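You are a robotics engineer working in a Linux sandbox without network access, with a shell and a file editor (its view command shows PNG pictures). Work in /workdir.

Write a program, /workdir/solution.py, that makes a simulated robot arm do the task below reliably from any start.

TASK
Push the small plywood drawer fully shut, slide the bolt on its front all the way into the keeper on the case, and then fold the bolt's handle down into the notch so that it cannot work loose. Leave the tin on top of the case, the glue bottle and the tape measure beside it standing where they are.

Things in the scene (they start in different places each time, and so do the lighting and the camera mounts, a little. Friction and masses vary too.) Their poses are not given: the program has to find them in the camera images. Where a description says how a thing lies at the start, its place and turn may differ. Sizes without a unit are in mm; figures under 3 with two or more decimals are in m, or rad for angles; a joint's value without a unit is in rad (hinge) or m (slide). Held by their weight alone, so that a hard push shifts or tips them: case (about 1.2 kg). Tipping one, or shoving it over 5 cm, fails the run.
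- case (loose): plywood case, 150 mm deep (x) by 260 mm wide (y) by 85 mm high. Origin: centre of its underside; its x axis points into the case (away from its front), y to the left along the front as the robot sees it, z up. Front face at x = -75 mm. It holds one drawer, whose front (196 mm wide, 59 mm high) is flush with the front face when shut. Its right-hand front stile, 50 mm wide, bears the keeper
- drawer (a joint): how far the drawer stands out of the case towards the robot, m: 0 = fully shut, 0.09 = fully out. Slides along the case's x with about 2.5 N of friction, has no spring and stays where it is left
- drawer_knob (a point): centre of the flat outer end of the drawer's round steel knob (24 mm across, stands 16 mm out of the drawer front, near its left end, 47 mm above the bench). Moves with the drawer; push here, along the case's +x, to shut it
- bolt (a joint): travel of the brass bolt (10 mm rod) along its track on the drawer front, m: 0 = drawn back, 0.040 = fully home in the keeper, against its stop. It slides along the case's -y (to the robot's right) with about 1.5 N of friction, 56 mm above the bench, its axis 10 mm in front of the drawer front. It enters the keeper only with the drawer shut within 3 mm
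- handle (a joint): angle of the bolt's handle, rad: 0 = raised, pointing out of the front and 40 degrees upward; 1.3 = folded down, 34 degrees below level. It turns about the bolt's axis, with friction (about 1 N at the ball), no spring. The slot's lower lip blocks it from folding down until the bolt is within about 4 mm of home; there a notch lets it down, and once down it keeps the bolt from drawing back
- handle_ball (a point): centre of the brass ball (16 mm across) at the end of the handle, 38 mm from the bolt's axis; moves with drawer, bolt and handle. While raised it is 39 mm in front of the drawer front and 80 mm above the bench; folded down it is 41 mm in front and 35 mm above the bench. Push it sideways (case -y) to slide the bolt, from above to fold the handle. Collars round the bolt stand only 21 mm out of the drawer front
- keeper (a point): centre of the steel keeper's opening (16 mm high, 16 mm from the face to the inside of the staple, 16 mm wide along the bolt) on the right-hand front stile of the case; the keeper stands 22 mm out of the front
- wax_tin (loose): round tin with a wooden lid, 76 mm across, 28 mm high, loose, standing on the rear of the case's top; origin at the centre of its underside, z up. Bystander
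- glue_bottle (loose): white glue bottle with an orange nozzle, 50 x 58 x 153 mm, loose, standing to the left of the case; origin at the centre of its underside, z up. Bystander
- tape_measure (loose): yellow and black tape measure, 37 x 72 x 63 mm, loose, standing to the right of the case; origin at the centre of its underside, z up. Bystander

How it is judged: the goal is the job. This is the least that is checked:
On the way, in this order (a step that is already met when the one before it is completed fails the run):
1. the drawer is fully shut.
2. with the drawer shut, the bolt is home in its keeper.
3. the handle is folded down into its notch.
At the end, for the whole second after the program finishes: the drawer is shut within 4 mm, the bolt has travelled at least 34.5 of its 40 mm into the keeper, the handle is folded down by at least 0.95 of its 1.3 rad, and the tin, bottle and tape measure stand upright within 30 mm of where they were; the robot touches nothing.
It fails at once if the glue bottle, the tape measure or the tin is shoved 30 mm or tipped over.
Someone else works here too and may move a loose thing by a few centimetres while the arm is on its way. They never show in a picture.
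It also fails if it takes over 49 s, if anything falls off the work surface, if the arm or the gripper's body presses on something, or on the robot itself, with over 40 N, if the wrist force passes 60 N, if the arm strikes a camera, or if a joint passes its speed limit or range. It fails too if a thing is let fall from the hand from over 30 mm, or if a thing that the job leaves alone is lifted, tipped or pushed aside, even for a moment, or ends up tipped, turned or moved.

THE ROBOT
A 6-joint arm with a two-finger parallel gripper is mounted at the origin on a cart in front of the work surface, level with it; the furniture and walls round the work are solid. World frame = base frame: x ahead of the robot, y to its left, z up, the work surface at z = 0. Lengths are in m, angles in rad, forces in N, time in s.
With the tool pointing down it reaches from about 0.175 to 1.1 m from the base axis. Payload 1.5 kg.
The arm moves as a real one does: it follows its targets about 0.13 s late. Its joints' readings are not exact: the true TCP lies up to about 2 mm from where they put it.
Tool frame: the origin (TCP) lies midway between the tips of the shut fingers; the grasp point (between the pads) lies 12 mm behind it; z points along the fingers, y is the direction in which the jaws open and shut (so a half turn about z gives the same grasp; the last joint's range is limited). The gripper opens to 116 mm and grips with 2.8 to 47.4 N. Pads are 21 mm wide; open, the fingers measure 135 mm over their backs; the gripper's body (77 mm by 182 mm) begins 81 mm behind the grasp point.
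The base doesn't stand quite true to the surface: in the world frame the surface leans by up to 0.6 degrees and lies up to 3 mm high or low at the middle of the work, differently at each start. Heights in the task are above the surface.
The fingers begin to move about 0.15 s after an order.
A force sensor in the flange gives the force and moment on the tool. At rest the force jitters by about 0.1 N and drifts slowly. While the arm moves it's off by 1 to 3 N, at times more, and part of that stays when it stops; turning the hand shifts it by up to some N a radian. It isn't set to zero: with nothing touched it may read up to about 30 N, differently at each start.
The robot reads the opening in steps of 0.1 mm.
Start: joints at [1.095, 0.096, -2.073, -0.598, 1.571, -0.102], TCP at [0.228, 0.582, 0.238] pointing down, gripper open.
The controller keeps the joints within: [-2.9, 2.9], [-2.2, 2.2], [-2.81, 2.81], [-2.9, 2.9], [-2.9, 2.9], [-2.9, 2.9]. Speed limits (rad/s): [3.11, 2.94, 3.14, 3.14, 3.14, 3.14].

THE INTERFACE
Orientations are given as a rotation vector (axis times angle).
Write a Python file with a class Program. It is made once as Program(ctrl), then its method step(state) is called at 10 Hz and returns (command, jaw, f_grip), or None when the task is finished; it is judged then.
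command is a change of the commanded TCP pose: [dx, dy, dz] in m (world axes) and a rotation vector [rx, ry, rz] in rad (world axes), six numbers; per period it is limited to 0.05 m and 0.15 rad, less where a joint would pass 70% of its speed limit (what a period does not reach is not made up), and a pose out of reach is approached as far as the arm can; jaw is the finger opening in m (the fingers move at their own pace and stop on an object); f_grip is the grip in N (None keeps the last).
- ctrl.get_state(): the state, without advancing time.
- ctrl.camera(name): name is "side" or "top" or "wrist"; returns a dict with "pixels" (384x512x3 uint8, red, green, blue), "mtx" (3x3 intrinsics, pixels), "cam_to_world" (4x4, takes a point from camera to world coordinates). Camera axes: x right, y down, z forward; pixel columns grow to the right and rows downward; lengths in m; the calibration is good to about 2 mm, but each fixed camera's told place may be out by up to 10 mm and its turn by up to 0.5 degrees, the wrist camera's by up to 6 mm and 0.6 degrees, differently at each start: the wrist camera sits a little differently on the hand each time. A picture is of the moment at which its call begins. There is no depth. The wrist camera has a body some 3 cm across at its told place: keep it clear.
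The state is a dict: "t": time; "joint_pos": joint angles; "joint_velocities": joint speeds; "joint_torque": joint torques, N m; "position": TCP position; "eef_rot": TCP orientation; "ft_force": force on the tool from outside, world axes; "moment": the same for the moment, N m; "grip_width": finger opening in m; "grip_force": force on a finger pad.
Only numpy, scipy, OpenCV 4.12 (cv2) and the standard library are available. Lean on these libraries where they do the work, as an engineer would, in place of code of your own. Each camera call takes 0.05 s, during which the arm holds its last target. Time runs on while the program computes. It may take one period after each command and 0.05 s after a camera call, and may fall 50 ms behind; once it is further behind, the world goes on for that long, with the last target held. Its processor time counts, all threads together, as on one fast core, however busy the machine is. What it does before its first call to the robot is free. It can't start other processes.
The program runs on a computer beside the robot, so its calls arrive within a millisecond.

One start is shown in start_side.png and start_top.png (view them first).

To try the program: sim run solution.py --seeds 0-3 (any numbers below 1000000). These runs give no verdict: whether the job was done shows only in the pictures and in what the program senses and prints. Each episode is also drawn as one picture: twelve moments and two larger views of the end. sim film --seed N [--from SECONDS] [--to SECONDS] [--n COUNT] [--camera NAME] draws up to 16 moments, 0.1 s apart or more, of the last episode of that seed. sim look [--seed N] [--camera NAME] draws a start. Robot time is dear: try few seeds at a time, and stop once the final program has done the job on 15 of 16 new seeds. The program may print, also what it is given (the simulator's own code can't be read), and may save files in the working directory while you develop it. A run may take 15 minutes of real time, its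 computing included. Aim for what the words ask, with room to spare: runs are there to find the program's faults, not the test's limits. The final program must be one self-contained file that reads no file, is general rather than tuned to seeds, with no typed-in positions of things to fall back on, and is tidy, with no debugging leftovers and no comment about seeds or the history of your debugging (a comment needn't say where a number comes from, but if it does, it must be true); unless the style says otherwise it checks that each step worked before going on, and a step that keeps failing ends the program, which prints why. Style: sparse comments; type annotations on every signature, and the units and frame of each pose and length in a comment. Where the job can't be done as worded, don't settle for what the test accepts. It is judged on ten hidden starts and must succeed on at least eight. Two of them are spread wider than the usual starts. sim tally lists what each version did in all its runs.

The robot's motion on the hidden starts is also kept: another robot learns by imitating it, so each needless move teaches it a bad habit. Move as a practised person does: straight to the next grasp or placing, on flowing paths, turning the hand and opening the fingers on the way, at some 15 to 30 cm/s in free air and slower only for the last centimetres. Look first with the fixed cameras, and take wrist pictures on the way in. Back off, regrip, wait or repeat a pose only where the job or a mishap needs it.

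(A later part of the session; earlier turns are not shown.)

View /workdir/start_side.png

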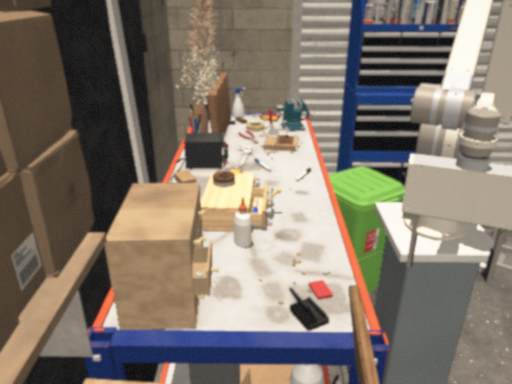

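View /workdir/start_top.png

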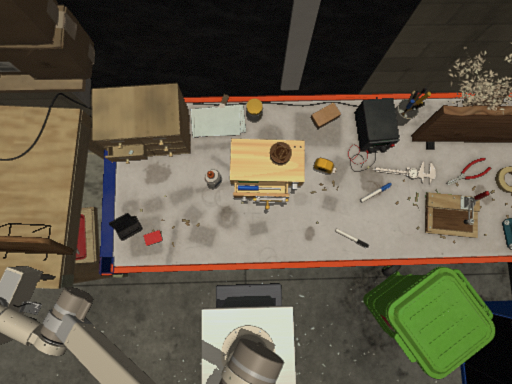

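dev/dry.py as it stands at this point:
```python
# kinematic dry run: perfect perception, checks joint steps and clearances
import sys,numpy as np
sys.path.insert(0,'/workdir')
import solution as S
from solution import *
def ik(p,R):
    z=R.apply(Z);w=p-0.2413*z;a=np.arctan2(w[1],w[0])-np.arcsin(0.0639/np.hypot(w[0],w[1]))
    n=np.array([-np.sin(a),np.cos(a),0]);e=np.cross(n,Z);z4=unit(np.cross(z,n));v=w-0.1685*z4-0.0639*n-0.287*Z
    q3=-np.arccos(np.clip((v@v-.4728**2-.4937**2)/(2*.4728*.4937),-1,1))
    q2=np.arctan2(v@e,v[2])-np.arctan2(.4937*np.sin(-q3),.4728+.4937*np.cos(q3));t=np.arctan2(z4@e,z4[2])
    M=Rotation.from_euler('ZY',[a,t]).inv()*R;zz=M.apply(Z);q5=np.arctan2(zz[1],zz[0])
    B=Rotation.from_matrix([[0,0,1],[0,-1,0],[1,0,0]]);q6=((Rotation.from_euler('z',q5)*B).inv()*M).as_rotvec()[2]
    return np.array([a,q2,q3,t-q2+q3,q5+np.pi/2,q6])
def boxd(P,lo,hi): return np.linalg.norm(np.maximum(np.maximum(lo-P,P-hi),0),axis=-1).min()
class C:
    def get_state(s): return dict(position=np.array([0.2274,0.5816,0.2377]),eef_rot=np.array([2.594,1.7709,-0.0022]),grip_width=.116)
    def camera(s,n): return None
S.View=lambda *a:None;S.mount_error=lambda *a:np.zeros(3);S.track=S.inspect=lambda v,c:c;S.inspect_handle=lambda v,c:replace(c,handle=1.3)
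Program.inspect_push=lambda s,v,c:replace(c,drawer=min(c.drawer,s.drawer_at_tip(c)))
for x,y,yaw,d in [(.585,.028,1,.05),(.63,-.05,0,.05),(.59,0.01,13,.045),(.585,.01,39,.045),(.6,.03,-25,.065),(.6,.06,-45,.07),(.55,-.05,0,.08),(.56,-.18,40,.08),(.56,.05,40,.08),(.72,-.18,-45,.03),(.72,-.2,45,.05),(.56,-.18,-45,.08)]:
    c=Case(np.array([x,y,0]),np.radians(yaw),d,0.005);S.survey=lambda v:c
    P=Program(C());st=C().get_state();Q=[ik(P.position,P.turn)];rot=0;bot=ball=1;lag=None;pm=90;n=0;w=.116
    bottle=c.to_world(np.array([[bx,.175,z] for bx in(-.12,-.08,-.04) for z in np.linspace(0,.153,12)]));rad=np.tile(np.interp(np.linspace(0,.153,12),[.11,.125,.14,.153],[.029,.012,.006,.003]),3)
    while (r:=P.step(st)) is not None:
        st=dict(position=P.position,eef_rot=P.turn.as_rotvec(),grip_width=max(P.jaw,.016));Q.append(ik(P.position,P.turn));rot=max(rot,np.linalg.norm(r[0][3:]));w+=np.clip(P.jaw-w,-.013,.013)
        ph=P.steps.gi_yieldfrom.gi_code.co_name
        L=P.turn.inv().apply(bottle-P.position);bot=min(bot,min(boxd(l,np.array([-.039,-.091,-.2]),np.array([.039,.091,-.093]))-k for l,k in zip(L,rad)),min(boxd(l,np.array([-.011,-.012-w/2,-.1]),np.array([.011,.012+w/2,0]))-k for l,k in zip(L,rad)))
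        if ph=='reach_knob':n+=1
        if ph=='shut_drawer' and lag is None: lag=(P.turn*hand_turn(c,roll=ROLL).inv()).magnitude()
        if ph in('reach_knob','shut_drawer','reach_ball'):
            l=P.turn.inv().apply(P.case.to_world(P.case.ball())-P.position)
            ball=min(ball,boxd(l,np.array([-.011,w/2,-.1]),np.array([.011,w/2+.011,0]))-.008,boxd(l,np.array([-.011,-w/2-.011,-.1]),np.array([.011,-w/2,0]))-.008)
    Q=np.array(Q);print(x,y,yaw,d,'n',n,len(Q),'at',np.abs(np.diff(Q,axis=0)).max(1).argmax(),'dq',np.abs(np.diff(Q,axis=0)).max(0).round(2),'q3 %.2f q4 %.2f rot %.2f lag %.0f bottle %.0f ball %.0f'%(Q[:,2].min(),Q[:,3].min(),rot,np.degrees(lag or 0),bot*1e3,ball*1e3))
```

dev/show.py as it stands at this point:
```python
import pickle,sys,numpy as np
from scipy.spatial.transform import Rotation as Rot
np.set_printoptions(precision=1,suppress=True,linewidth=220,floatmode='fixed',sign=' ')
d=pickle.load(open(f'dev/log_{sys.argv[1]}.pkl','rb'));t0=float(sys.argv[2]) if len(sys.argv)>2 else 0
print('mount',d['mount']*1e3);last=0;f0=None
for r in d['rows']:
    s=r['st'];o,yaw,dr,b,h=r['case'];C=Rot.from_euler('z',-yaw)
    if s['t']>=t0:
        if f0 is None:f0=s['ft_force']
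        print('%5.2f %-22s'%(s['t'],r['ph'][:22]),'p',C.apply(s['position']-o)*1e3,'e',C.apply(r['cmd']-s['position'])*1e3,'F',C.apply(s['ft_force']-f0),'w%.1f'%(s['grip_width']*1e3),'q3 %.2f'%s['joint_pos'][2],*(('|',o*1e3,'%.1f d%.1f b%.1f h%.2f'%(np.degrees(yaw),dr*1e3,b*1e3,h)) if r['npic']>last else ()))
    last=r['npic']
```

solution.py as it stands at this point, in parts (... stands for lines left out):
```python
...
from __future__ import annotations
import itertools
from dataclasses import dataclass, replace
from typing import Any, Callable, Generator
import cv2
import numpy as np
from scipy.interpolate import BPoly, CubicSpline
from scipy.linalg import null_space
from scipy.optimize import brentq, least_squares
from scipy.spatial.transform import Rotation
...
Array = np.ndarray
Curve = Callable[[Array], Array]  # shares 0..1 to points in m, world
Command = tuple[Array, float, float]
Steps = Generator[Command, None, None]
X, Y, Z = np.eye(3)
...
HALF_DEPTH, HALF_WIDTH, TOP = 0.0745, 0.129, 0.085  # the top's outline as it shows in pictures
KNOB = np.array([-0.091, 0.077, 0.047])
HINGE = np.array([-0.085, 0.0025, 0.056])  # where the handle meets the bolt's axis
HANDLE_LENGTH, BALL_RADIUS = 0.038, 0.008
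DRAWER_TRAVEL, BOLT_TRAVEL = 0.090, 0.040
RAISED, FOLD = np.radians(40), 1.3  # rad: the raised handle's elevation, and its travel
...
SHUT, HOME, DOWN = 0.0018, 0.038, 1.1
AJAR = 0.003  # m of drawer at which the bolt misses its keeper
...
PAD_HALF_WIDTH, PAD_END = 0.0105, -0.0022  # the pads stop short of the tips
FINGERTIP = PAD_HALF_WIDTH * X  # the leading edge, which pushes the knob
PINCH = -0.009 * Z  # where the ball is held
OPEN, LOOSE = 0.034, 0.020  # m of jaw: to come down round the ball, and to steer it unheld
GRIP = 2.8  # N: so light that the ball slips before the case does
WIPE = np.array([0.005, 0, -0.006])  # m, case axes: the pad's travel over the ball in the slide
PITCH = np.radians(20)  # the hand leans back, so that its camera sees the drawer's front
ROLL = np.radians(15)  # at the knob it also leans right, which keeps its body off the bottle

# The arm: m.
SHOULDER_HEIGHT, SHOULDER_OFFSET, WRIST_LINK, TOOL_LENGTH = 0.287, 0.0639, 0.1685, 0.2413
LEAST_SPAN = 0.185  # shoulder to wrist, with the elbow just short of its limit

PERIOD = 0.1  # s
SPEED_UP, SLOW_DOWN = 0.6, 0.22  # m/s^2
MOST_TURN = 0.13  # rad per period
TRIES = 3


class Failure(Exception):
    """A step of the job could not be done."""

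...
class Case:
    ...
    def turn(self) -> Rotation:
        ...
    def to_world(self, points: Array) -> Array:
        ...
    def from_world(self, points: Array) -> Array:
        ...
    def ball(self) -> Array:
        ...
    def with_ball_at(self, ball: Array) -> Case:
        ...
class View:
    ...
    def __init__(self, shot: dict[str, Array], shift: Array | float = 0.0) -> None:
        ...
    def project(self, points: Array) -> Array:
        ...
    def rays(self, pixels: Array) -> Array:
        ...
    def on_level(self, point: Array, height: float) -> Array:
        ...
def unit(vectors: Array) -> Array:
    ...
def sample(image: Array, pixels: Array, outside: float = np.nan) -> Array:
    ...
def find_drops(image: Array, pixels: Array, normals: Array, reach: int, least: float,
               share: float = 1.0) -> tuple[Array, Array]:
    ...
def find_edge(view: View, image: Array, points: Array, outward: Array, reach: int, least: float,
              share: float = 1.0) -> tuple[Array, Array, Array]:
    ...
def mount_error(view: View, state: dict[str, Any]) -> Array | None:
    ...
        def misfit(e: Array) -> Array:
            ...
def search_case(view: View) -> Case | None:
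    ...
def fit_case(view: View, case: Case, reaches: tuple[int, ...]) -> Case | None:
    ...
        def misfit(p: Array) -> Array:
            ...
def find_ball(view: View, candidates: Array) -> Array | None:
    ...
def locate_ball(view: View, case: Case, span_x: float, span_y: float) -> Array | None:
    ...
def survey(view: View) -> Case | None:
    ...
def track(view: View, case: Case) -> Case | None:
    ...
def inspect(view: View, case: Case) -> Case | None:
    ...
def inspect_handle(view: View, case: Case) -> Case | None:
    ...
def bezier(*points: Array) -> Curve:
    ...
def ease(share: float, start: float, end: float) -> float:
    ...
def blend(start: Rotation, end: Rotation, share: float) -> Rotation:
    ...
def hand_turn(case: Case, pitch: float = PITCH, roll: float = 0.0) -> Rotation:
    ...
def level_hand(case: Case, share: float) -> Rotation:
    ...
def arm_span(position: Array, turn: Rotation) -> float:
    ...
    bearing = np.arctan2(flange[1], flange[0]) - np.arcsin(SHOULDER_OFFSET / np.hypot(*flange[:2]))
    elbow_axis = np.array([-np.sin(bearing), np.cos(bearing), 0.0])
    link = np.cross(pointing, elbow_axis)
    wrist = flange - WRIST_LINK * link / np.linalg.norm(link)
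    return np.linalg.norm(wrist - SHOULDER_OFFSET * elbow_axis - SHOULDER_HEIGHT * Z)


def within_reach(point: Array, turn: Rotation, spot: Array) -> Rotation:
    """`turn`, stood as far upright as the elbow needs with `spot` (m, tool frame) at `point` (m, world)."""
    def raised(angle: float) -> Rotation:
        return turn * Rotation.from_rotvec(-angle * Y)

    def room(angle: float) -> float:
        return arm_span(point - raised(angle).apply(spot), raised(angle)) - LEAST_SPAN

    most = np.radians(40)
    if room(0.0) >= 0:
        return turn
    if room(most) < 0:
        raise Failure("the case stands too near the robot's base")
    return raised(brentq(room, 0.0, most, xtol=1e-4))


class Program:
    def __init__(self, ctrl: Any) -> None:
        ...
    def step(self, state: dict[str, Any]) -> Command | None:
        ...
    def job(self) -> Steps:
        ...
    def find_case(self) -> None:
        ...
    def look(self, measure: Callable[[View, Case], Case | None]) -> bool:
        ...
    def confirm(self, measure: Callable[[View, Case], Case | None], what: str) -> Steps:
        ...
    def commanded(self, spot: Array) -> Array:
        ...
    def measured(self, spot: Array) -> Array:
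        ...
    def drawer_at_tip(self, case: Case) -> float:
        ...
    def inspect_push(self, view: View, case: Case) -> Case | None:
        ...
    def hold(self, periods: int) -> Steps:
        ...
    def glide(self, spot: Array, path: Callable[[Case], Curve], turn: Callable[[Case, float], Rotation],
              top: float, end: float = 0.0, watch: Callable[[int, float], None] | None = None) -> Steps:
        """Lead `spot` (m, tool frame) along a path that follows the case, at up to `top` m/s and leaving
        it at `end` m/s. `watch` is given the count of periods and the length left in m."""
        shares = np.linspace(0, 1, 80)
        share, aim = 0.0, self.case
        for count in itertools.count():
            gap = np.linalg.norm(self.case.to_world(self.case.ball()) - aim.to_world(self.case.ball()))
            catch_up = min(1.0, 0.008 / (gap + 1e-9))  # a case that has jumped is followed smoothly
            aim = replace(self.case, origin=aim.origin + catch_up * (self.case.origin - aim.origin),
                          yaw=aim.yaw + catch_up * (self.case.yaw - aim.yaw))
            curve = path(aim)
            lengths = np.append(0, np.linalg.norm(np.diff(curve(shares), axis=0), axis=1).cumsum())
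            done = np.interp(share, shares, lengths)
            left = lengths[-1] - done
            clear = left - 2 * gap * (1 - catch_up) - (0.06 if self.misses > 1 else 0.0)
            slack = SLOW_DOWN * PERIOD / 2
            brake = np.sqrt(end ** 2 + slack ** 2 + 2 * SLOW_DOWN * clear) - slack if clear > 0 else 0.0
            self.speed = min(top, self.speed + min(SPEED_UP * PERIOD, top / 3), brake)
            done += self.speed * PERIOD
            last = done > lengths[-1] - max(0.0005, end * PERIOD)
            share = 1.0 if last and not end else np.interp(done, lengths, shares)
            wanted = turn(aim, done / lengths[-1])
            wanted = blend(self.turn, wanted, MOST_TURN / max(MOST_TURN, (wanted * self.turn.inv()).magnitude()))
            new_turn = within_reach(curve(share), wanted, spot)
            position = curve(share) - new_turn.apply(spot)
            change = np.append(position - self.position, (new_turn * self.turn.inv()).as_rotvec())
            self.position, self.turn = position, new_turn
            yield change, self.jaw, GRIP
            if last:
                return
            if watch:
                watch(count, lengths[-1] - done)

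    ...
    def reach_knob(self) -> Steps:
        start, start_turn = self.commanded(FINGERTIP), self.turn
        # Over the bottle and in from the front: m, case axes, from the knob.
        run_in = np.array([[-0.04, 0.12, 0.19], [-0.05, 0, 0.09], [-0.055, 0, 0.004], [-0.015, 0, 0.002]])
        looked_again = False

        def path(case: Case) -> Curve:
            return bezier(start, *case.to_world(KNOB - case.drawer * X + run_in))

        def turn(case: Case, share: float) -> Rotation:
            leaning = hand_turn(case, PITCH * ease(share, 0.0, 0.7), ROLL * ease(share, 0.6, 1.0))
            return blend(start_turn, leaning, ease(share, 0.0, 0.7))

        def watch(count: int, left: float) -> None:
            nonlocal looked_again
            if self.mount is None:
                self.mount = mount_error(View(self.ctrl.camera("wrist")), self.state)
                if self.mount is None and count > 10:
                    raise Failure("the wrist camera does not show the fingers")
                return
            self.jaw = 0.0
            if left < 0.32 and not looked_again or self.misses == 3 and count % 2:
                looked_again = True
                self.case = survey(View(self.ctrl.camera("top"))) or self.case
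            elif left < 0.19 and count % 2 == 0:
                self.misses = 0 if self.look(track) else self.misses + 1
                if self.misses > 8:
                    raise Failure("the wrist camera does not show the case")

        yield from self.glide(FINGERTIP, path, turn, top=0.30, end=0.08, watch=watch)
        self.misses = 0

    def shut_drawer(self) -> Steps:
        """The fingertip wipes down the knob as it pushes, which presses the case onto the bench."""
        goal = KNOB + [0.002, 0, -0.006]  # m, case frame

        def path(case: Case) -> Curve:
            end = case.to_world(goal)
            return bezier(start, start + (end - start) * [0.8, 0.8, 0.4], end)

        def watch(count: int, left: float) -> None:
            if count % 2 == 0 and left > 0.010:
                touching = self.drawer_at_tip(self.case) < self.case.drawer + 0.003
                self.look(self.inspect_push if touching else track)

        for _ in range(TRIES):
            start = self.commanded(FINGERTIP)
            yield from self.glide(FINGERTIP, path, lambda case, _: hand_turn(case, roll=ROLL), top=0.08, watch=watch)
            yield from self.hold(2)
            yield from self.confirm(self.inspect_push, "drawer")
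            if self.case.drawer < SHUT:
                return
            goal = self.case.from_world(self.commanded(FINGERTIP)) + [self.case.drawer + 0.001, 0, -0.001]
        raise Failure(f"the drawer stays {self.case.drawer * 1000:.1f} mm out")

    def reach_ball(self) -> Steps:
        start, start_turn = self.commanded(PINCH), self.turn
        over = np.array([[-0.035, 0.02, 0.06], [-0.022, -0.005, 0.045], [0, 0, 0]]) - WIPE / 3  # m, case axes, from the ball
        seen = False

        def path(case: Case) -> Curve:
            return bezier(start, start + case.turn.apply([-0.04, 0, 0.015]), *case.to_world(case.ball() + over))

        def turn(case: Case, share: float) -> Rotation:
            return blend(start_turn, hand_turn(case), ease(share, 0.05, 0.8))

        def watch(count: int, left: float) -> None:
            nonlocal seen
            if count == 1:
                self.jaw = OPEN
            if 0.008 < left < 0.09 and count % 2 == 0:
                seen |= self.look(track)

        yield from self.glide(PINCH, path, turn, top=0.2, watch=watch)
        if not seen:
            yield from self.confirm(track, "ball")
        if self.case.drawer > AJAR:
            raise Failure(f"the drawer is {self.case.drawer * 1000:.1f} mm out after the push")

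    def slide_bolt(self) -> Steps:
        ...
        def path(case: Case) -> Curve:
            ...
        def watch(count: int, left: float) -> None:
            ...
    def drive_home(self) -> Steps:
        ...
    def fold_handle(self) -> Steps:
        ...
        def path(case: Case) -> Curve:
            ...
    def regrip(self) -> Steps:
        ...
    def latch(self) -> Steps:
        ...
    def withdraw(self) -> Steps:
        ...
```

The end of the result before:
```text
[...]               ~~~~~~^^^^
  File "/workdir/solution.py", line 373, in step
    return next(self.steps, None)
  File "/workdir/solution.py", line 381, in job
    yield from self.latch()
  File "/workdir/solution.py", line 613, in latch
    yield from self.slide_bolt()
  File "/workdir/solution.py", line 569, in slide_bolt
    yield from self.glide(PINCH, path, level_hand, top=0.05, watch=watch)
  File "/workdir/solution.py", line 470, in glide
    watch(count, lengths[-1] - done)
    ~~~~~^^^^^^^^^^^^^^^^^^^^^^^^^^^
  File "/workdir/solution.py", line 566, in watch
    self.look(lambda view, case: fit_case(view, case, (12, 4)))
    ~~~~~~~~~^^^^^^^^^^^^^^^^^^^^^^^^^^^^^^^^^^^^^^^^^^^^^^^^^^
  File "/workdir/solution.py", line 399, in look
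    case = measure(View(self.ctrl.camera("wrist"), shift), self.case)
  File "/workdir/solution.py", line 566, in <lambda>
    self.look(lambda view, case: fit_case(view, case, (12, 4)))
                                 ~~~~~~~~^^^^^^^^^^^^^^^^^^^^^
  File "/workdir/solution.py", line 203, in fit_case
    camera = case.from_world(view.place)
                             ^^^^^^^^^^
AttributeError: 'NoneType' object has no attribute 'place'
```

```bash
cd /workdir; sed -i 's/^S.View=lambda/S.fit_case=lambda v,c,r:c;S.View=lambda/' dev/dry.py; python3 dev/dry.py; sed -i 's/^MOST_TURN = 0.13/MOST_TURN = 0.13/' solution.py; cat >> dev/dry.py <<'E'
    if (x,y)==(.585,.028): print(np.diff(Q,axis=0)[10:52,1:4].round(2).T)
E
python3 dev/dry.py | head -14
```

```text
0.585 0.028 1 0.05 n 25 88 at 24 dq [0.11 0.19 0.06 0.31 0.09 0.09] q3 -2.76 q4 -2.04 rot 0.13 lag 0 bottle 20 ball 9
0.63 -0.05 0 0.05 n 28 90 at 18 dq [0.1  0.1  0.05 0.1  0.07 0.08] q3 -2.76 q4 -1.86 rot 0.12 lag 0 bottle 20 ball 9
0.59 0.01 13 0.045 n 27 89 at 26 dq [0.11 0.12 0.06 0.18 0.06 0.1 ] q3 -2.76 q4 -1.85 rot 0.10 lag 0 bottle 20 ball 9
0.585 0.01 39 0.045 n 30 91 at 20 dq [0.1  0.1  0.06 0.07 0.08 0.1 ] q3 -2.76 q4 -1.54 rot 0.08 lag 0 bottle 20 ball 9
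0.6 0.03 -25 0.065 n 24 88 at 16 dq [0.05 0.09 0.04 0.17 0.05 0.08] q3 -2.68 q4 -2.02 rot 0.13 lag 0 bottle 20 ball 9
0.6 0.06 -45 0.07 n 24 88 at 18 dq [0.05 0.08 0.04 0.17 0.03 0.1 ] q3 -2.55 q4 -1.77 rot 0.13 lag 0 bottle 20 ball 9
0.55 -0.05 0 0.08 n 27 93 at 46 dq [0.11 0.17 0.06 0.22 0.07 0.11] q3 -2.76 q4 -1.99 rot 0.12 lag 20 bottle 20 ball 9
0.56 -0.18 40 0.08 n 36 102 at 25 dq [0.16 0.14 0.06 0.08 0.12 0.16] q3 -2.76 q4 -1.27 rot 0.13 lag 0 bottle 20 ball 9
0.56 0.05 40 0.08 n 29 95 at 19 dq [0.09 0.09 0.06 0.08 0.05 0.09] q3 -2.76 q4 -1.61 rot 0.07 lag 1 bottle 20 ball 9
0.72 -0.18 -45 0.03 n 33 93 at 18 dq [0.05 0.06 0.03 0.09 0.05 0.09] q3 -2.36 q4 -1.73 rot 0.13 lag 0 bottle 20 ball 9
0.72 -0.2 45 0.05 n 38 101 at 18 dq [0.1  0.07 0.06 0.05 0.04 0.07] q3 -2.71 q4 -1.09 rot 0.07 lag 0 bottle 20 ball 9
0.56 -0.18 -45 0.08 n 29 95 at 19 dq [0.07 0.09 0.04 0.15 0.05 0.08] q3 -2.71 q4 -2.07 rot 0.13 lag 0 bottle 20 ball 9
0.585 0.028 1 0.05 n 25 88 at 24 dq [0.11 0.19 0.06 0.31 0.09 0.09] q3 -2.76 q4 -2.04 rot 0.13 lag 0 bottle 20 ball 9
[[-0.03 -0.02 -0.    0.01  0.02  0.04 -0.    0.02  0.04  0.06  0.07  0.09
   0.1   0.12  0.19 -0.   -0.    0.    0.    0.    0.    0.    0.01  0.01
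   0.    0.    0.    0.   -0.01 -0.03 -0.07 -0.09 -0.08 -0.06 -0.03  0.03
   0.05  0.04  0.03  0.02  0.01  0.  ]
 [-0.06 -0.05 -0.05 -0.05 -0.04 -0.04 -0.    0.   -0.    0.   -0.   -0.
  -0.    0.    0.    0.02  0.02  0.02  0.02  0.02  0.02  0.02  0.02  0.01
   0.01  0.    0.    0.   -0.01 -0.02 -0.03 -0.02 -0.01 -0.01  0.    0.01
   0.01  0.01  0.01  0.01  0.    0.  ]
 [-0.07 -0.08 -0.09 -0.09 -0.1  -0.11  0.05  0.02 -0.   -0.03 -0.06 -0.08
  -0.12 -0.17 -0.31  0.02  0.02  0.02  0.02  0.01  0.01  0.01  0.01  0.01
   0.    0.    0.    0.   -0.    0.01  0.04  0.06  0.07  0.05  0.03 -0.01
  -0.03 -0.03 -0.02 -0.01 -0.01 -0.  ]]
0.63 -0.05 0 0.05 n 28 90 at 18 dq [0.1  0.1  0.05 0.1  0.07 0.08] q3 -2.76 q4 -1.86 rot 0.12 lag 0 bottle 20 ball 9
```

```bash
cd /workdir; python3 - <<'E'
s=open('solution.py').read()
def rep(a,b):
    global s
    assert s.count(a)==1,a
    s=s.replace(a,b)
a=s.index("def within_reach");b=s.index("class Program")
s=s[:a]+'''def excess_lean(point: Array, turn: Rotation, spot: Array) -> float:
    """How much more upright (rad) the elbow needs the hand, with `spot` (m, tool frame) at `point` (m, world)."""
    def room(angle: float) -> float:
        raised = turn * Rotation.from_rotvec(-angle * Y)
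        return arm_span(point - raised.apply(spot), raised) - LEAST_SPAN

    most = np.radians(45)
    if room(0.0) >= 0:
        return 0.0
    if room(most) < 0:
        raise Failure("the case stands too near the robot's base")
    return brentq(room, 0.0, most, xtol=1e-4)


'''+s[b:]
rep("new_turn = within_reach(curve(share), wanted, spot)","new_turn = wanted * Rotation.from_rotvec(-excess_lean(curve(share), wanted, spot) * Y)")
rep("""            leaning = hand_turn(case, PITCH * ease(share, 0.0, 0.7), ROLL * ease(share, 0.6, 1.0))
""","""            pitch = PITCH - max(excess_lean(point, hand_turn(case, roll=ROLL / 2), FINGERTIP)
                                for point in path(case)(np.array([0.45, 0.6, 0.75])))
            leaning = hand_turn(case, pitch * ease(share, 0.0, 0.7), ROLL * ease(share, 0.6, 1.0))
""")
rep("""            return bezier(start, start + (end - start) * [0.8, 0.8, 0.4], end)
""","""            return bezier(start, start + (end - start) * [0.8, 0.8, 0.4], end)

        def turn(case: Case, share: float) -> Rotation:
            return blend(start_turn, hand_turn(case, roll=ROLL), ease(share, 0.0, 0.9))
""")
rep("""            start = self.commanded(FINGERTIP)
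            yield from self.glide(FINGERTIP, path, lambda case, _: hand_turn(case, roll=ROLL), top=0.08, watch=watch)""","""            start, start_turn = self.commanded(FINGERTIP), self.turn
            yield from self.glide(FINGERTIP, path, turn, top=0.08, watch=watch)""")
open('solution.py','w').write(s)
E
python3 dev/dry.py
```

```text
0.585 0.028 1 0.05 n 25 88 at 22 dq [0.09 0.1  0.05 0.11 0.06 0.08] q3 -2.76 q4 -1.96 rot 0.13 lag 9 bottle 20 ball 9
[[-0.03 -0.02 -0.01 -0.01  0.    0.01  0.03  0.05  0.06  0.06  0.07  0.09
   0.1   0.06  0.04  0.01  0.03  0.03  0.04  0.04  0.04  0.03  0.02  0.01
   0.    0.    0.    0.   -0.01 -0.03 -0.07 -0.09 -0.08 -0.06 -0.03  0.03
   0.05  0.04  0.03  0.02  0.01  0.  ]
 [-0.05 -0.04 -0.04 -0.04 -0.04 -0.04 -0.03 -0.03 -0.02 -0.   -0.   -0.
   0.    0.02  0.02  0.01  0.01  0.01  0.01  0.01  0.01  0.01  0.02  0.01
   0.01  0.    0.    0.   -0.01 -0.02 -0.03 -0.02 -0.01 -0.01  0.    0.01
   0.01  0.01  0.01  0.01  0.    0.  ]
 [-0.04 -0.04 -0.05 -0.05 -0.06 -0.07 -0.07 -0.08 -0.08 -0.04 -0.06 -0.08
  -0.11 -0.04 -0.02 -0.01 -0.03 -0.05 -0.06 -0.06 -0.05 -0.04 -0.01  0.
   0.    0.    0.    0.   -0.    0.01  0.04  0.06  0.07  0.05  0.03 -0.01
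  -0.03 -0.03 -0.02 -0.01 -0.01 -0.  ]]
0.63 -0.05 0 0.05 n 28 90 at 18 dq [0.1  0.09 0.05 0.08 0.07 0.08] q3 -2.76 q4 -1.84 rot 0.12 lag 1 bottle 20 ball 9
0.59 0.01 13 0.045 n 27 89 at 17 dq [0.1  0.08 0.05 0.09 0.06 0.1 ] q3 -2.75 q4 -1.85 rot 0.10 lag 11 bottle 20 ball 9
0.585 0.01 39 0.045 n 30 91 at 20 dq [0.11 0.09 0.05 0.05 0.05 0.11] q3 -2.76 q4 -1.54 rot 0.07 lag 8 bottle 20 ball 9
0.6 0.03 -25 0.065 n 24 88 at 16 dq [0.05 0.09 0.04 0.17 0.05 0.08] q3 -2.68 q4 -2.02 rot 0.13 lag 0 bottle 20 ball 9
0.6 0.06 -45 0.07 n 24 88 at 18 dq [0.05 0.08 0.04 0.17 0.03 0.1 ] q3 -2.55 q4 -1.77 rot 0.13 lag 0 bottle 20 ball 9
0.55 -0.05 0 0.08 n 27 93 at 46 dq [0.1  0.17 0.05 0.22 0.07 0.1 ] q3 -2.76 q4 -1.99 rot 0.12 lag 25 bottle 20 ball 9
0.56 -0.18 40 0.08 n 36 102 at 25 dq [0.16 0.14 0.06 0.08 0.12 0.16] q3 -2.76 q4 -1.27 rot 0.13 lag 0 bottle 20 ball 9
0.56 0.05 40 0.08 n 29 95 at 18 dq [0.11 0.09 0.06 0.06 0.04 0.11] q3 -2.76 q4 -1.61 rot 0.07 lag 18 bottle 20 ball 9
0.72 -0.18 -45 0.03 n 33 93 at 18 dq [0.05 0.06 0.03 0.09 0.05 0.09] q3 -2.36 q4 -1.73 rot 0.13 lag 0 bottle 20 ball 9
0.72 -0.2 45 0.05 n 38 101 at 18 dq [0.1  0.07 0.06 0.05 0.04 0.07] q3 -2.71 q4 -1.09 rot 0.07 lag 0 bottle 20 ball 9
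0.56 -0.18 -45 0.08 n 29 95 at 19 dq [0.07 0.09 0.04 0.15 0.05 0.08] q3 -2.71 q4 -2.07 rot 0.13 lag 0 bottle 20 ball 9
```

```bash
cd /workdir; sed -i 's/path, turn, top=0.2, watch/path, turn, top=0.18, watch/' solution.py; cat solution.py dev/logger.py > dev/try.py; sim run dev/try.py --seeds 11-18 | grep -v -e drawn -e printed; python3 dev/sum.py 8; sim tally | tail -2
```

View /workdir/dev/W.png

```text
seed 11: ran (11.3 s)
  peaks (forces smoothed over 0.04 s; joint_speed as a share of its limit): {'wrist_N': 6.26, 'joint_speed': 0.52}
    log 32850239
seed 12: ran (11.6 s)
  peaks (forces smoothed over 0.04 s; joint_speed as a share of its limit): {'wrist_N': 5.63, 'joint_speed': 0.3}
    log 32830274
seed 13: ran (11.15 s)
  peaks (forces smoothed over 0.04 s; joint_speed as a share of its limit): {'wrist_N': 6.33, 'joint_speed': 0.31}
    log 36680432
seed 14: ran (11.25 s)
  peaks (forces smoothed over 0.04 s; joint_speed as a share of its limit): {'wrist_N': 5.91, 'joint_speed': 0.33}
    log 32790224
seed 15: ran (11.85 s)
  peaks (forces smoothed over 0.04 s; joint_speed as a share of its limit): {'wrist_N': 8.16, 'joint_speed': 0.43}
    Stopped: the bolt stops at 25.0 mm, the drawer at 3.0 mm.
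    log 33830534
seed 16: ran (11.75 s)
  peaks (forces smoothed over 0.04 s; joint_speed as a share of its limit): {'wrist_N': 5.93, 'joint_speed': 0.33}
    log 33170260
seed 17: ran (11.4 s)
  peaks (forces smoothed over 0.04 s; joint_speed as a share of its limit): {'wrist_N': 5.54, 'joint_speed': 0.33}
    log 35040280
seed 18: ran (11.5 s)
  peaks (forces smoothed over 0.04 s; joint_speed as a share of its limit): {'wrist_N': 7.94, 'joint_speed': 0.31}
    log 31910414
8 run
32790224 T9.9 top [ 625.6   47.8] 25 d40 wrist-top [  0.3 -14.2] -1.1 | push yaw -0.1 d-0.7 | ball z0.4 d-0.6 b6.7 | d-0.1 b39.1 h1.30 | latch shift [ 2.6 -0.2] 0.9 end ball [-115.8  -35.9] q3 -2.76 tpush 3.0 10
32830274 T10.2 top [673.9 -70.5] 1 d48 wrist-top [-3.4 -8.0] -0.3 | push yaw -0.5 d-0.2 | ball z2.1 d-0.6 b9.7 | d1.6 b39.6 h1.30 | latch shift [ 2.8 -1.5] 1.0 end ball [-117.2  -36.4] q3 -2.70 tpush 3.2 10
36680432 T9.8 top [ 596.9   34.6] 2 d50 wrist-top [-11.6  -7.3] -0.5 | push yaw -0.6 d-0.0 | ball z1.9 d-0.7 b1.6 | d0.9 b40.2 h1.30 | latch shift [ 2.5 -0.7] 0.7 end ball [-116.6  -37.7] q3 -2.76 tpush 2.9 10
32850239 T9.9 top [589.3 -75.6] -13 d55 wrist-top [ 7.0 -3.5] -0.7 | push yaw -0.4 d-0.9 | ball z-2.8 d-0.6 b4.7 | d1.1 b39.7 h1.30 | latch shift [ 1.3 -1.2] 0.7 end ball [-116.8  -37.1] q3 -2.76 tpush 3.0 10
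35040280 T10.1 top [ 612.4   29.6] 21 d50 wrist-top [ 7.7 -9.5] -0.8 | push yaw -0.3 d-1.9 | ball z1.8 d-0.7 b6.9 | d-0.1 b39.6 h1.30 | latch shift [ 3.0 -0.3] 0.8 end ball [-115.7  -36.6] q3 -2.76 tpush 3.0 10
33170260 T10.4 top [ 600.3 -157.2] -17 d55 wrist-top [ 3.6  7.6] -0.5 | push yaw -1.1 d0.7 | ball z3.6 d-0.5 b1.5 | d1.0 b39.2 h1.30 | latch shift [ 2.2 -1.5] 0.6 end ball [-116.7  -37.0] q3 -2.76 tpush 3.4 10
33830534 T10.5 top [ 599.2   31.7] -22 d45 wrist-top [-7.7 -9.1] -1.3 | push yaw 0.4 d-1.1 | ball z-4.2 d-0.4 b3.9 | d3.0 b25.0 h0.00 | latch shift [ -3.5 -26.3] 18.2 end ball [-109.3  -19.6] q3 -2.74 tpush 2.9 14
31910414 T10.2 top [631.4 -15.0] 3 d55 wrist-top [ -5.5 -10.8] -0.9 | push yaw -0.5 d-0.1 | ball z2.3 d-0.6 b7.5 | d-0.1 b40.7 h1.30 | latch shift [ 1.5 -1.4] 0.7 end ball [-115.7  -38.0] q3 -2.76 tpush 3.0 10
version 8, dev/try.py: 8 runs, on seeds 11-18; peak wrist force 8 N, highest fall 0 mm, largest shift of a thing to be left alone 26 mm
The program as it stands hasn't run.
```

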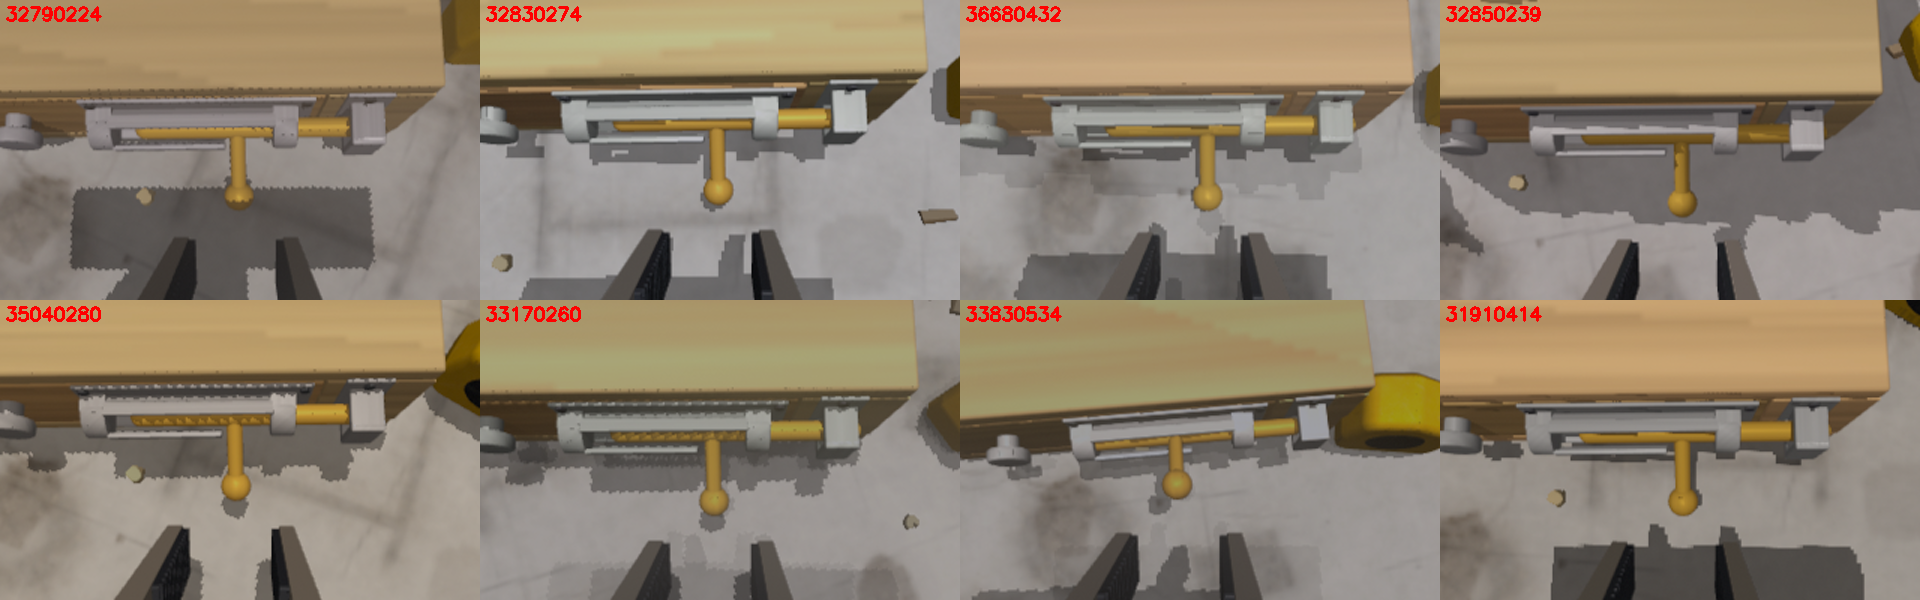

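```bash
cd /workdir; python3 dev/show.py 33830534 5.1 | cut -c1-175; cat > dev/zoom.py <<'E'
import pickle,sys,cv2,numpy as np
d=pickle.load(open(f'dev/log_{sys.argv[1]}.pkl','rb'));t0=float(sys.argv[2])
P=[p for p in d['pics'] if p[0]=='wrist' and t0<=p[1]['t']][:9]
I=[cv2.putText(cv2.resize(p[2]['pixels'][130:280,160:420,::-1],None,fx=2.5,fy=2.5,interpolation=cv2.INTER_CUBIC),'%.2f'%p[1]['t'],(5,20),0,.6,(0,0,255),2) for p in P]
while len(I)%3:I.append(I[0]*0)
cv2.imwrite('dev/W.png',np.vstack([np.hstack(I[i:i+3]) for i in range(0,len(I),3)]))
E
python3 dev/zoom.py 33830534 5.1
```

View /workdir/dev/W.png

```text
mount [-1.3  4.8  3.7]
 5.10 reach_ball/glide       p [-132.8   21.6  108.6] e [  3.3 -16.2  -4.5] F [ 0.0  0.0  0.0] w34.0 q3 -2.61
 5.20 reach_ball/glide       p [-130.6   10.8  111.7] e [  5.6 -11.2 -11.8] F [ 1.3  0.6 -0.7] w34.0 q3 -2.61 | [597.0  24.0  -4.3] -23.0 d-0.0 b3.7 h0.00
 5.35 reach_ball/glide       p [-126.1   -0.5   99.6] e [  6.5  -1.1 -12.0] F [ 2.7 -0.2 -1.1] w34.0 q3 -2.61
 5.45 reach_ball/glide       p [-124.6   -5.3   88.5] e [ 8.5  2.3 -7.3] F [ 0.6  0.2 -1.3] w34.0 q3 -2.61 | [597.3  25.1  -4.2] -23.1 d-0.4 b3.9 h0.00
 5.60 reach_ball/glide       p [-120.9   -6.0   77.0] e [ 7.2  4.3 -0.2] F [ 1.0 -0.5 -3.2] w34.0 q3 -2.60
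 5.70 latch/slide_bolt/glide p [-116.6   -3.6   76.3] e [ 4.3  2.1 -2.4] F [ 0.8 -0.0 -1.4] w34.0 q3 -2.59
 5.80 latch/slide_bolt/glide p [-113.4   -1.9   75.1] e [ 1.6 -3.8 -1.8] F [ 0.8  0.4 -1.9] w34.0 q3 -2.59
 5.90 latch/slide_bolt/glide p [-111.5   -3.8   74.5] e [ 0.1 -6.8 -2.0] F [ 0.8  0.5 -2.4] w31.2 q3 -2.58
 6.00 latch/slide_bolt/glide p [-108.5   -7.0   73.2] e [-2.4 -8.8 -3.7] F [-2.3  3.3 -1.6] w22.0 q3 -2.58 | [597.5  25.4  -2.0] -23.0 d-0.4 b3.9 h0.00
 6.15 latch/slide_bolt/glide p [-107.9  -13.8   72.4] e [-2.5 -6.8 -3.8] F [ 0.1  3.0  1.3] w20.1 q3 -2.59
 6.25 latch/slide_bolt/glide p [-108.2  -17.6   71.4] e [-1.3 -7.6 -3.4] F [-0.1  4.1  2.1] w20.1 q3 -2.60 | [597.2  25.3  -2.1] -23.0 d-0.4 b3.9 h0.00
 6.40 latch/slide_bolt/glide p [-108.8  -24.2   69.4] e [-0.4 -6.1 -2.3] F [ 0.0  4.2  1.8] w20.1 q3 -2.60
 6.50 latch/slide_bolt/glide p [-108.6  -28.2   68.8] e [-0.2 -6.9 -2.4] F [-0.6  4.7  2.0] w20.1 q3 -2.61
 6.60 latch/slide_bolt/hold  p [-108.3  -33.1   67.9] e [-0.2 -4.9 -2.0] F [ 0.1  4.4  2.3] w20.1 q3 -2.61
 6.70 latch/slide_bolt/hold  p [-108.2  -36.7   67.0] e [-0.3 -1.3 -1.2] F [ 1.0  4.7  3.0] w17.3 q3 -2.62
 6.80 latch/slide_bolt/drive p [-111.1  -23.2   66.7] e [-0.3 -0.3 -0.8] F [ 0.6  5.3  2.1] w15.6 q3 -2.62 | [595.4  19.2  -2.1] -18.7 d2.6 b25.0 h0.00
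 6.95 latch/slide_bolt/drive p [-111.0  -22.9   66.8] e [ 0.7 -0.9 -1.2] F [-0.5  2.2  1.2] w15.5 q3 -2.62
 7.05 latch/slide_bolt/drive p [-110.6  -22.9   66.7] e [ 1.4 -3.3 -1.4] F [-1.4  5.0  3.4] w15.6 q3 -2.62
 7.15 latch/slide_bolt/drive p [-109.8  -25.2   66.0] e [ 1.2 -4.9 -1.1] F [-1.9  4.9  3.6] w15.6 q3 -2.62
 7.25 latch/slide_bolt/drive p [-108.9  -28.5   65.8] e [ 0.6 -5.7 -1.1] F [-0.7  4.7  3.9] w15.6 q3 -2.62
 7.35 latch/slide_bolt/drive p [-108.3  -32.3   65.7] e [ 0.0 -5.6 -1.2] F [ 0.2  5.3  2.9] w15.6 q3 -2.62
 7.45 latch/slide_bolt/drive p [-108.0  -36.1   65.5] e [-0.3 -3.1 -1.1] F [ 0.4  4.9  3.2] w15.5 q3 -2.63
 7.55 latch/slide_bolt/drive p [-108.0  -38.3   65.3] e [-0.2 -0.9 -1.0] F [ 0.5  4.8  3.6] w15.6 q3 -2.63
 7.65 latch/slide_bolt/drive p [-111.4  -23.1   65.3] e [-0.3 -0.4 -0.9] F [ 1.0  4.8  3.4] w15.6 q3 -2.63 | [594.4  12.4  -2.1] -14.1 d2.9 b25.1 h0.00
 7.80 latch/slide_bolt/drive p [-111.4  -22.8   65.3] e [ 0.8 -1.0 -1.2] F [-0.1  2.0  2.2] w15.5 q3 -2.63
 7.90 latch/slide_bolt/drive p [-111.0  -22.9   65.0] e [ 1.6 -3.3 -1.2] F [-0.7  5.1  4.2] w15.6 q3 -2.63
 8.00 latch/slide_bolt/drive p [-110.3  -25.3   64.2] e [ 1.7 -4.8 -0.8] F [-1.8  5.5  3.6] w15.5 q3 -2.63
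 8.10 latch/slide_bolt/drive p [-109.4  -28.4   63.9] e [ 1.1 -5.7 -0.8] F [-1.6  5.4  4.0] w15.6 q3 -2.63
 8.20 latch/slide_bolt/drive p [-108.8  -32.2   63.8] e [ 0.5 -5.7 -0.9] F [-0.3  5.5  4.1] w15.6 q3 -2.63
 8.30 latch/slide_bolt/drive p [-108.4  -35.9   63.7] e [ 0.1 -3.3 -0.9] F [-0.1  5.0  3.3] w15.6 q3 -2.63
 8.40 latch/slide_bolt/drive p [-108.3  -38.0   63.6] e [ 0.1 -1.2 -0.8] F [ 0.4  4.9  3.4] w15.6 q3 -2.63
 8.50 latch/slide_bolt/drive p [-111.7  -23.1   63.6] e [-0.0 -0.7 -0.7] F [ 0.9  5.4  3.4] w15.6 q3 -2.63 | [594.0   5.6  -2.1] -9.6 d3.0 b25.1 h0.00
 8.65 latch/slide_bolt/drive p [-111.6  -22.8   63.6] e [ 1.1 -1.3 -1.0] F [-0.7  3.5  2.8] w15.5 q3 -2.63
 8.75 latch/slide_bolt/drive p [-111.3  -22.9   63.2] e [ 1.9 -3.5 -1.0] F [-1.2  6.1  3.6] w15.6 q3 -2.64
 8.85 latch/slide_bolt/drive p [-110.7  -25.4   62.6] e [ 2.1 -5.0 -0.7] F [-0.6  5.8  3.3] w15.6 q3 -2.64
 8.95 latch/slide_bolt/drive p [-110.2  -28.6   62.1] e [ 1.8 -5.8 -0.5] F [-1.5  6.2  4.1] w15.6 q3 -2.64
 9.05 latch/slide_bolt/drive p [-109.5  -32.4   61.9] e [ 1.2 -5.7 -0.5] F [-0.7  5.4  4.3] w15.6 q3 -2.64
 9.15 latch/slide_bolt/drive p [-108.8  -36.1   61.9] e [ 0.5 -3.4 -0.6] F [-0.2  5.7  3.1] w15.6 q3 -2.64
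 9.25 latch/slide_bolt/drive p [-108.4  -38.3   61.9] e [ 0.1 -1.2 -0.6] F [-0.7  5.5  3.8] w15.6 q3 -2.64
 9.35 withdraw/hold          p [-112.0  -23.0   62.1] e [-0.0 -0.7 -0.6] F [ 0.0  5.3  3.0] w15.6 q3 -2.64 | [594.3  -1.2  -2.3] -4.8 d3.0 b25.0 h0.00
 9.50 withdraw/hold          p [-112.0  -23.0   62.1] e [-0.0 -0.7 -0.6] F [-0.1  5.9  3.2] w15.6 q3 -2.64
 9.60 withdraw/glide         p [-112.1  -23.1   62.0] e [ 0.1 -0.5 -0.5] F [ 0.7  0.4 -1.9] w18.3 q3 -2.64
 9.70 withdraw/glide         p [-113.2  -23.1   61.6] e [-4.1 -0.5  2.9] F [ 1.5  0.6 -2.1] w29.6 q3 -2.64
 9.80 withdraw/glide         p [-117.6  -23.4   62.0] e [-9.1 -0.2  9.8] F [ 2.6  0.1 -2.9] w33.5 q3 -2.65
 9.90 withdraw/glide         p [-125.8  -23.6   68.3] e [-10.5  -0.0  14.6] F [ 2.1  0.5 -2.6] w33.9 q3 -2.67
10.00 withdraw/glide         p [-135.4  -23.8   78.5] e [-7.2  0.1 15.3] F [ 1.9  1.4 -2.3] w34.0 q3 -2.69
10.10 withdraw/glide         p [-142.4  -23.9   90.0] e [-4.2  0.2 13.3] F [ 0.6 -0.4 -0.6] w34.0 q3 -2.71
10.20 withdraw/glide         p [-146.7  -24.0  100.5] e [-2.5  0.3 10.5] F [ 0.8  0.5 -2.1] w34.0 q3 -2.72
10.30 withdraw/glide         p [-149.4  -24.1  109.1] e [-1.5  0.4  7.5] F [ 0.2  0.2 -1.6] w34.0 q3 -2.73
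10.40 withdraw/glide         p [-151.0  -24.0  115.6] e [-0.7  0.3  4.7] F [ 0.2  0.6 -1.9] w34.0 q3 -2.74
10.50                        p [-151.9  -23.7  119.7] e [-0.1  0.1  1.8] F [ 1.0  0.4 -1.5] w34.0 q3 -2.74
```

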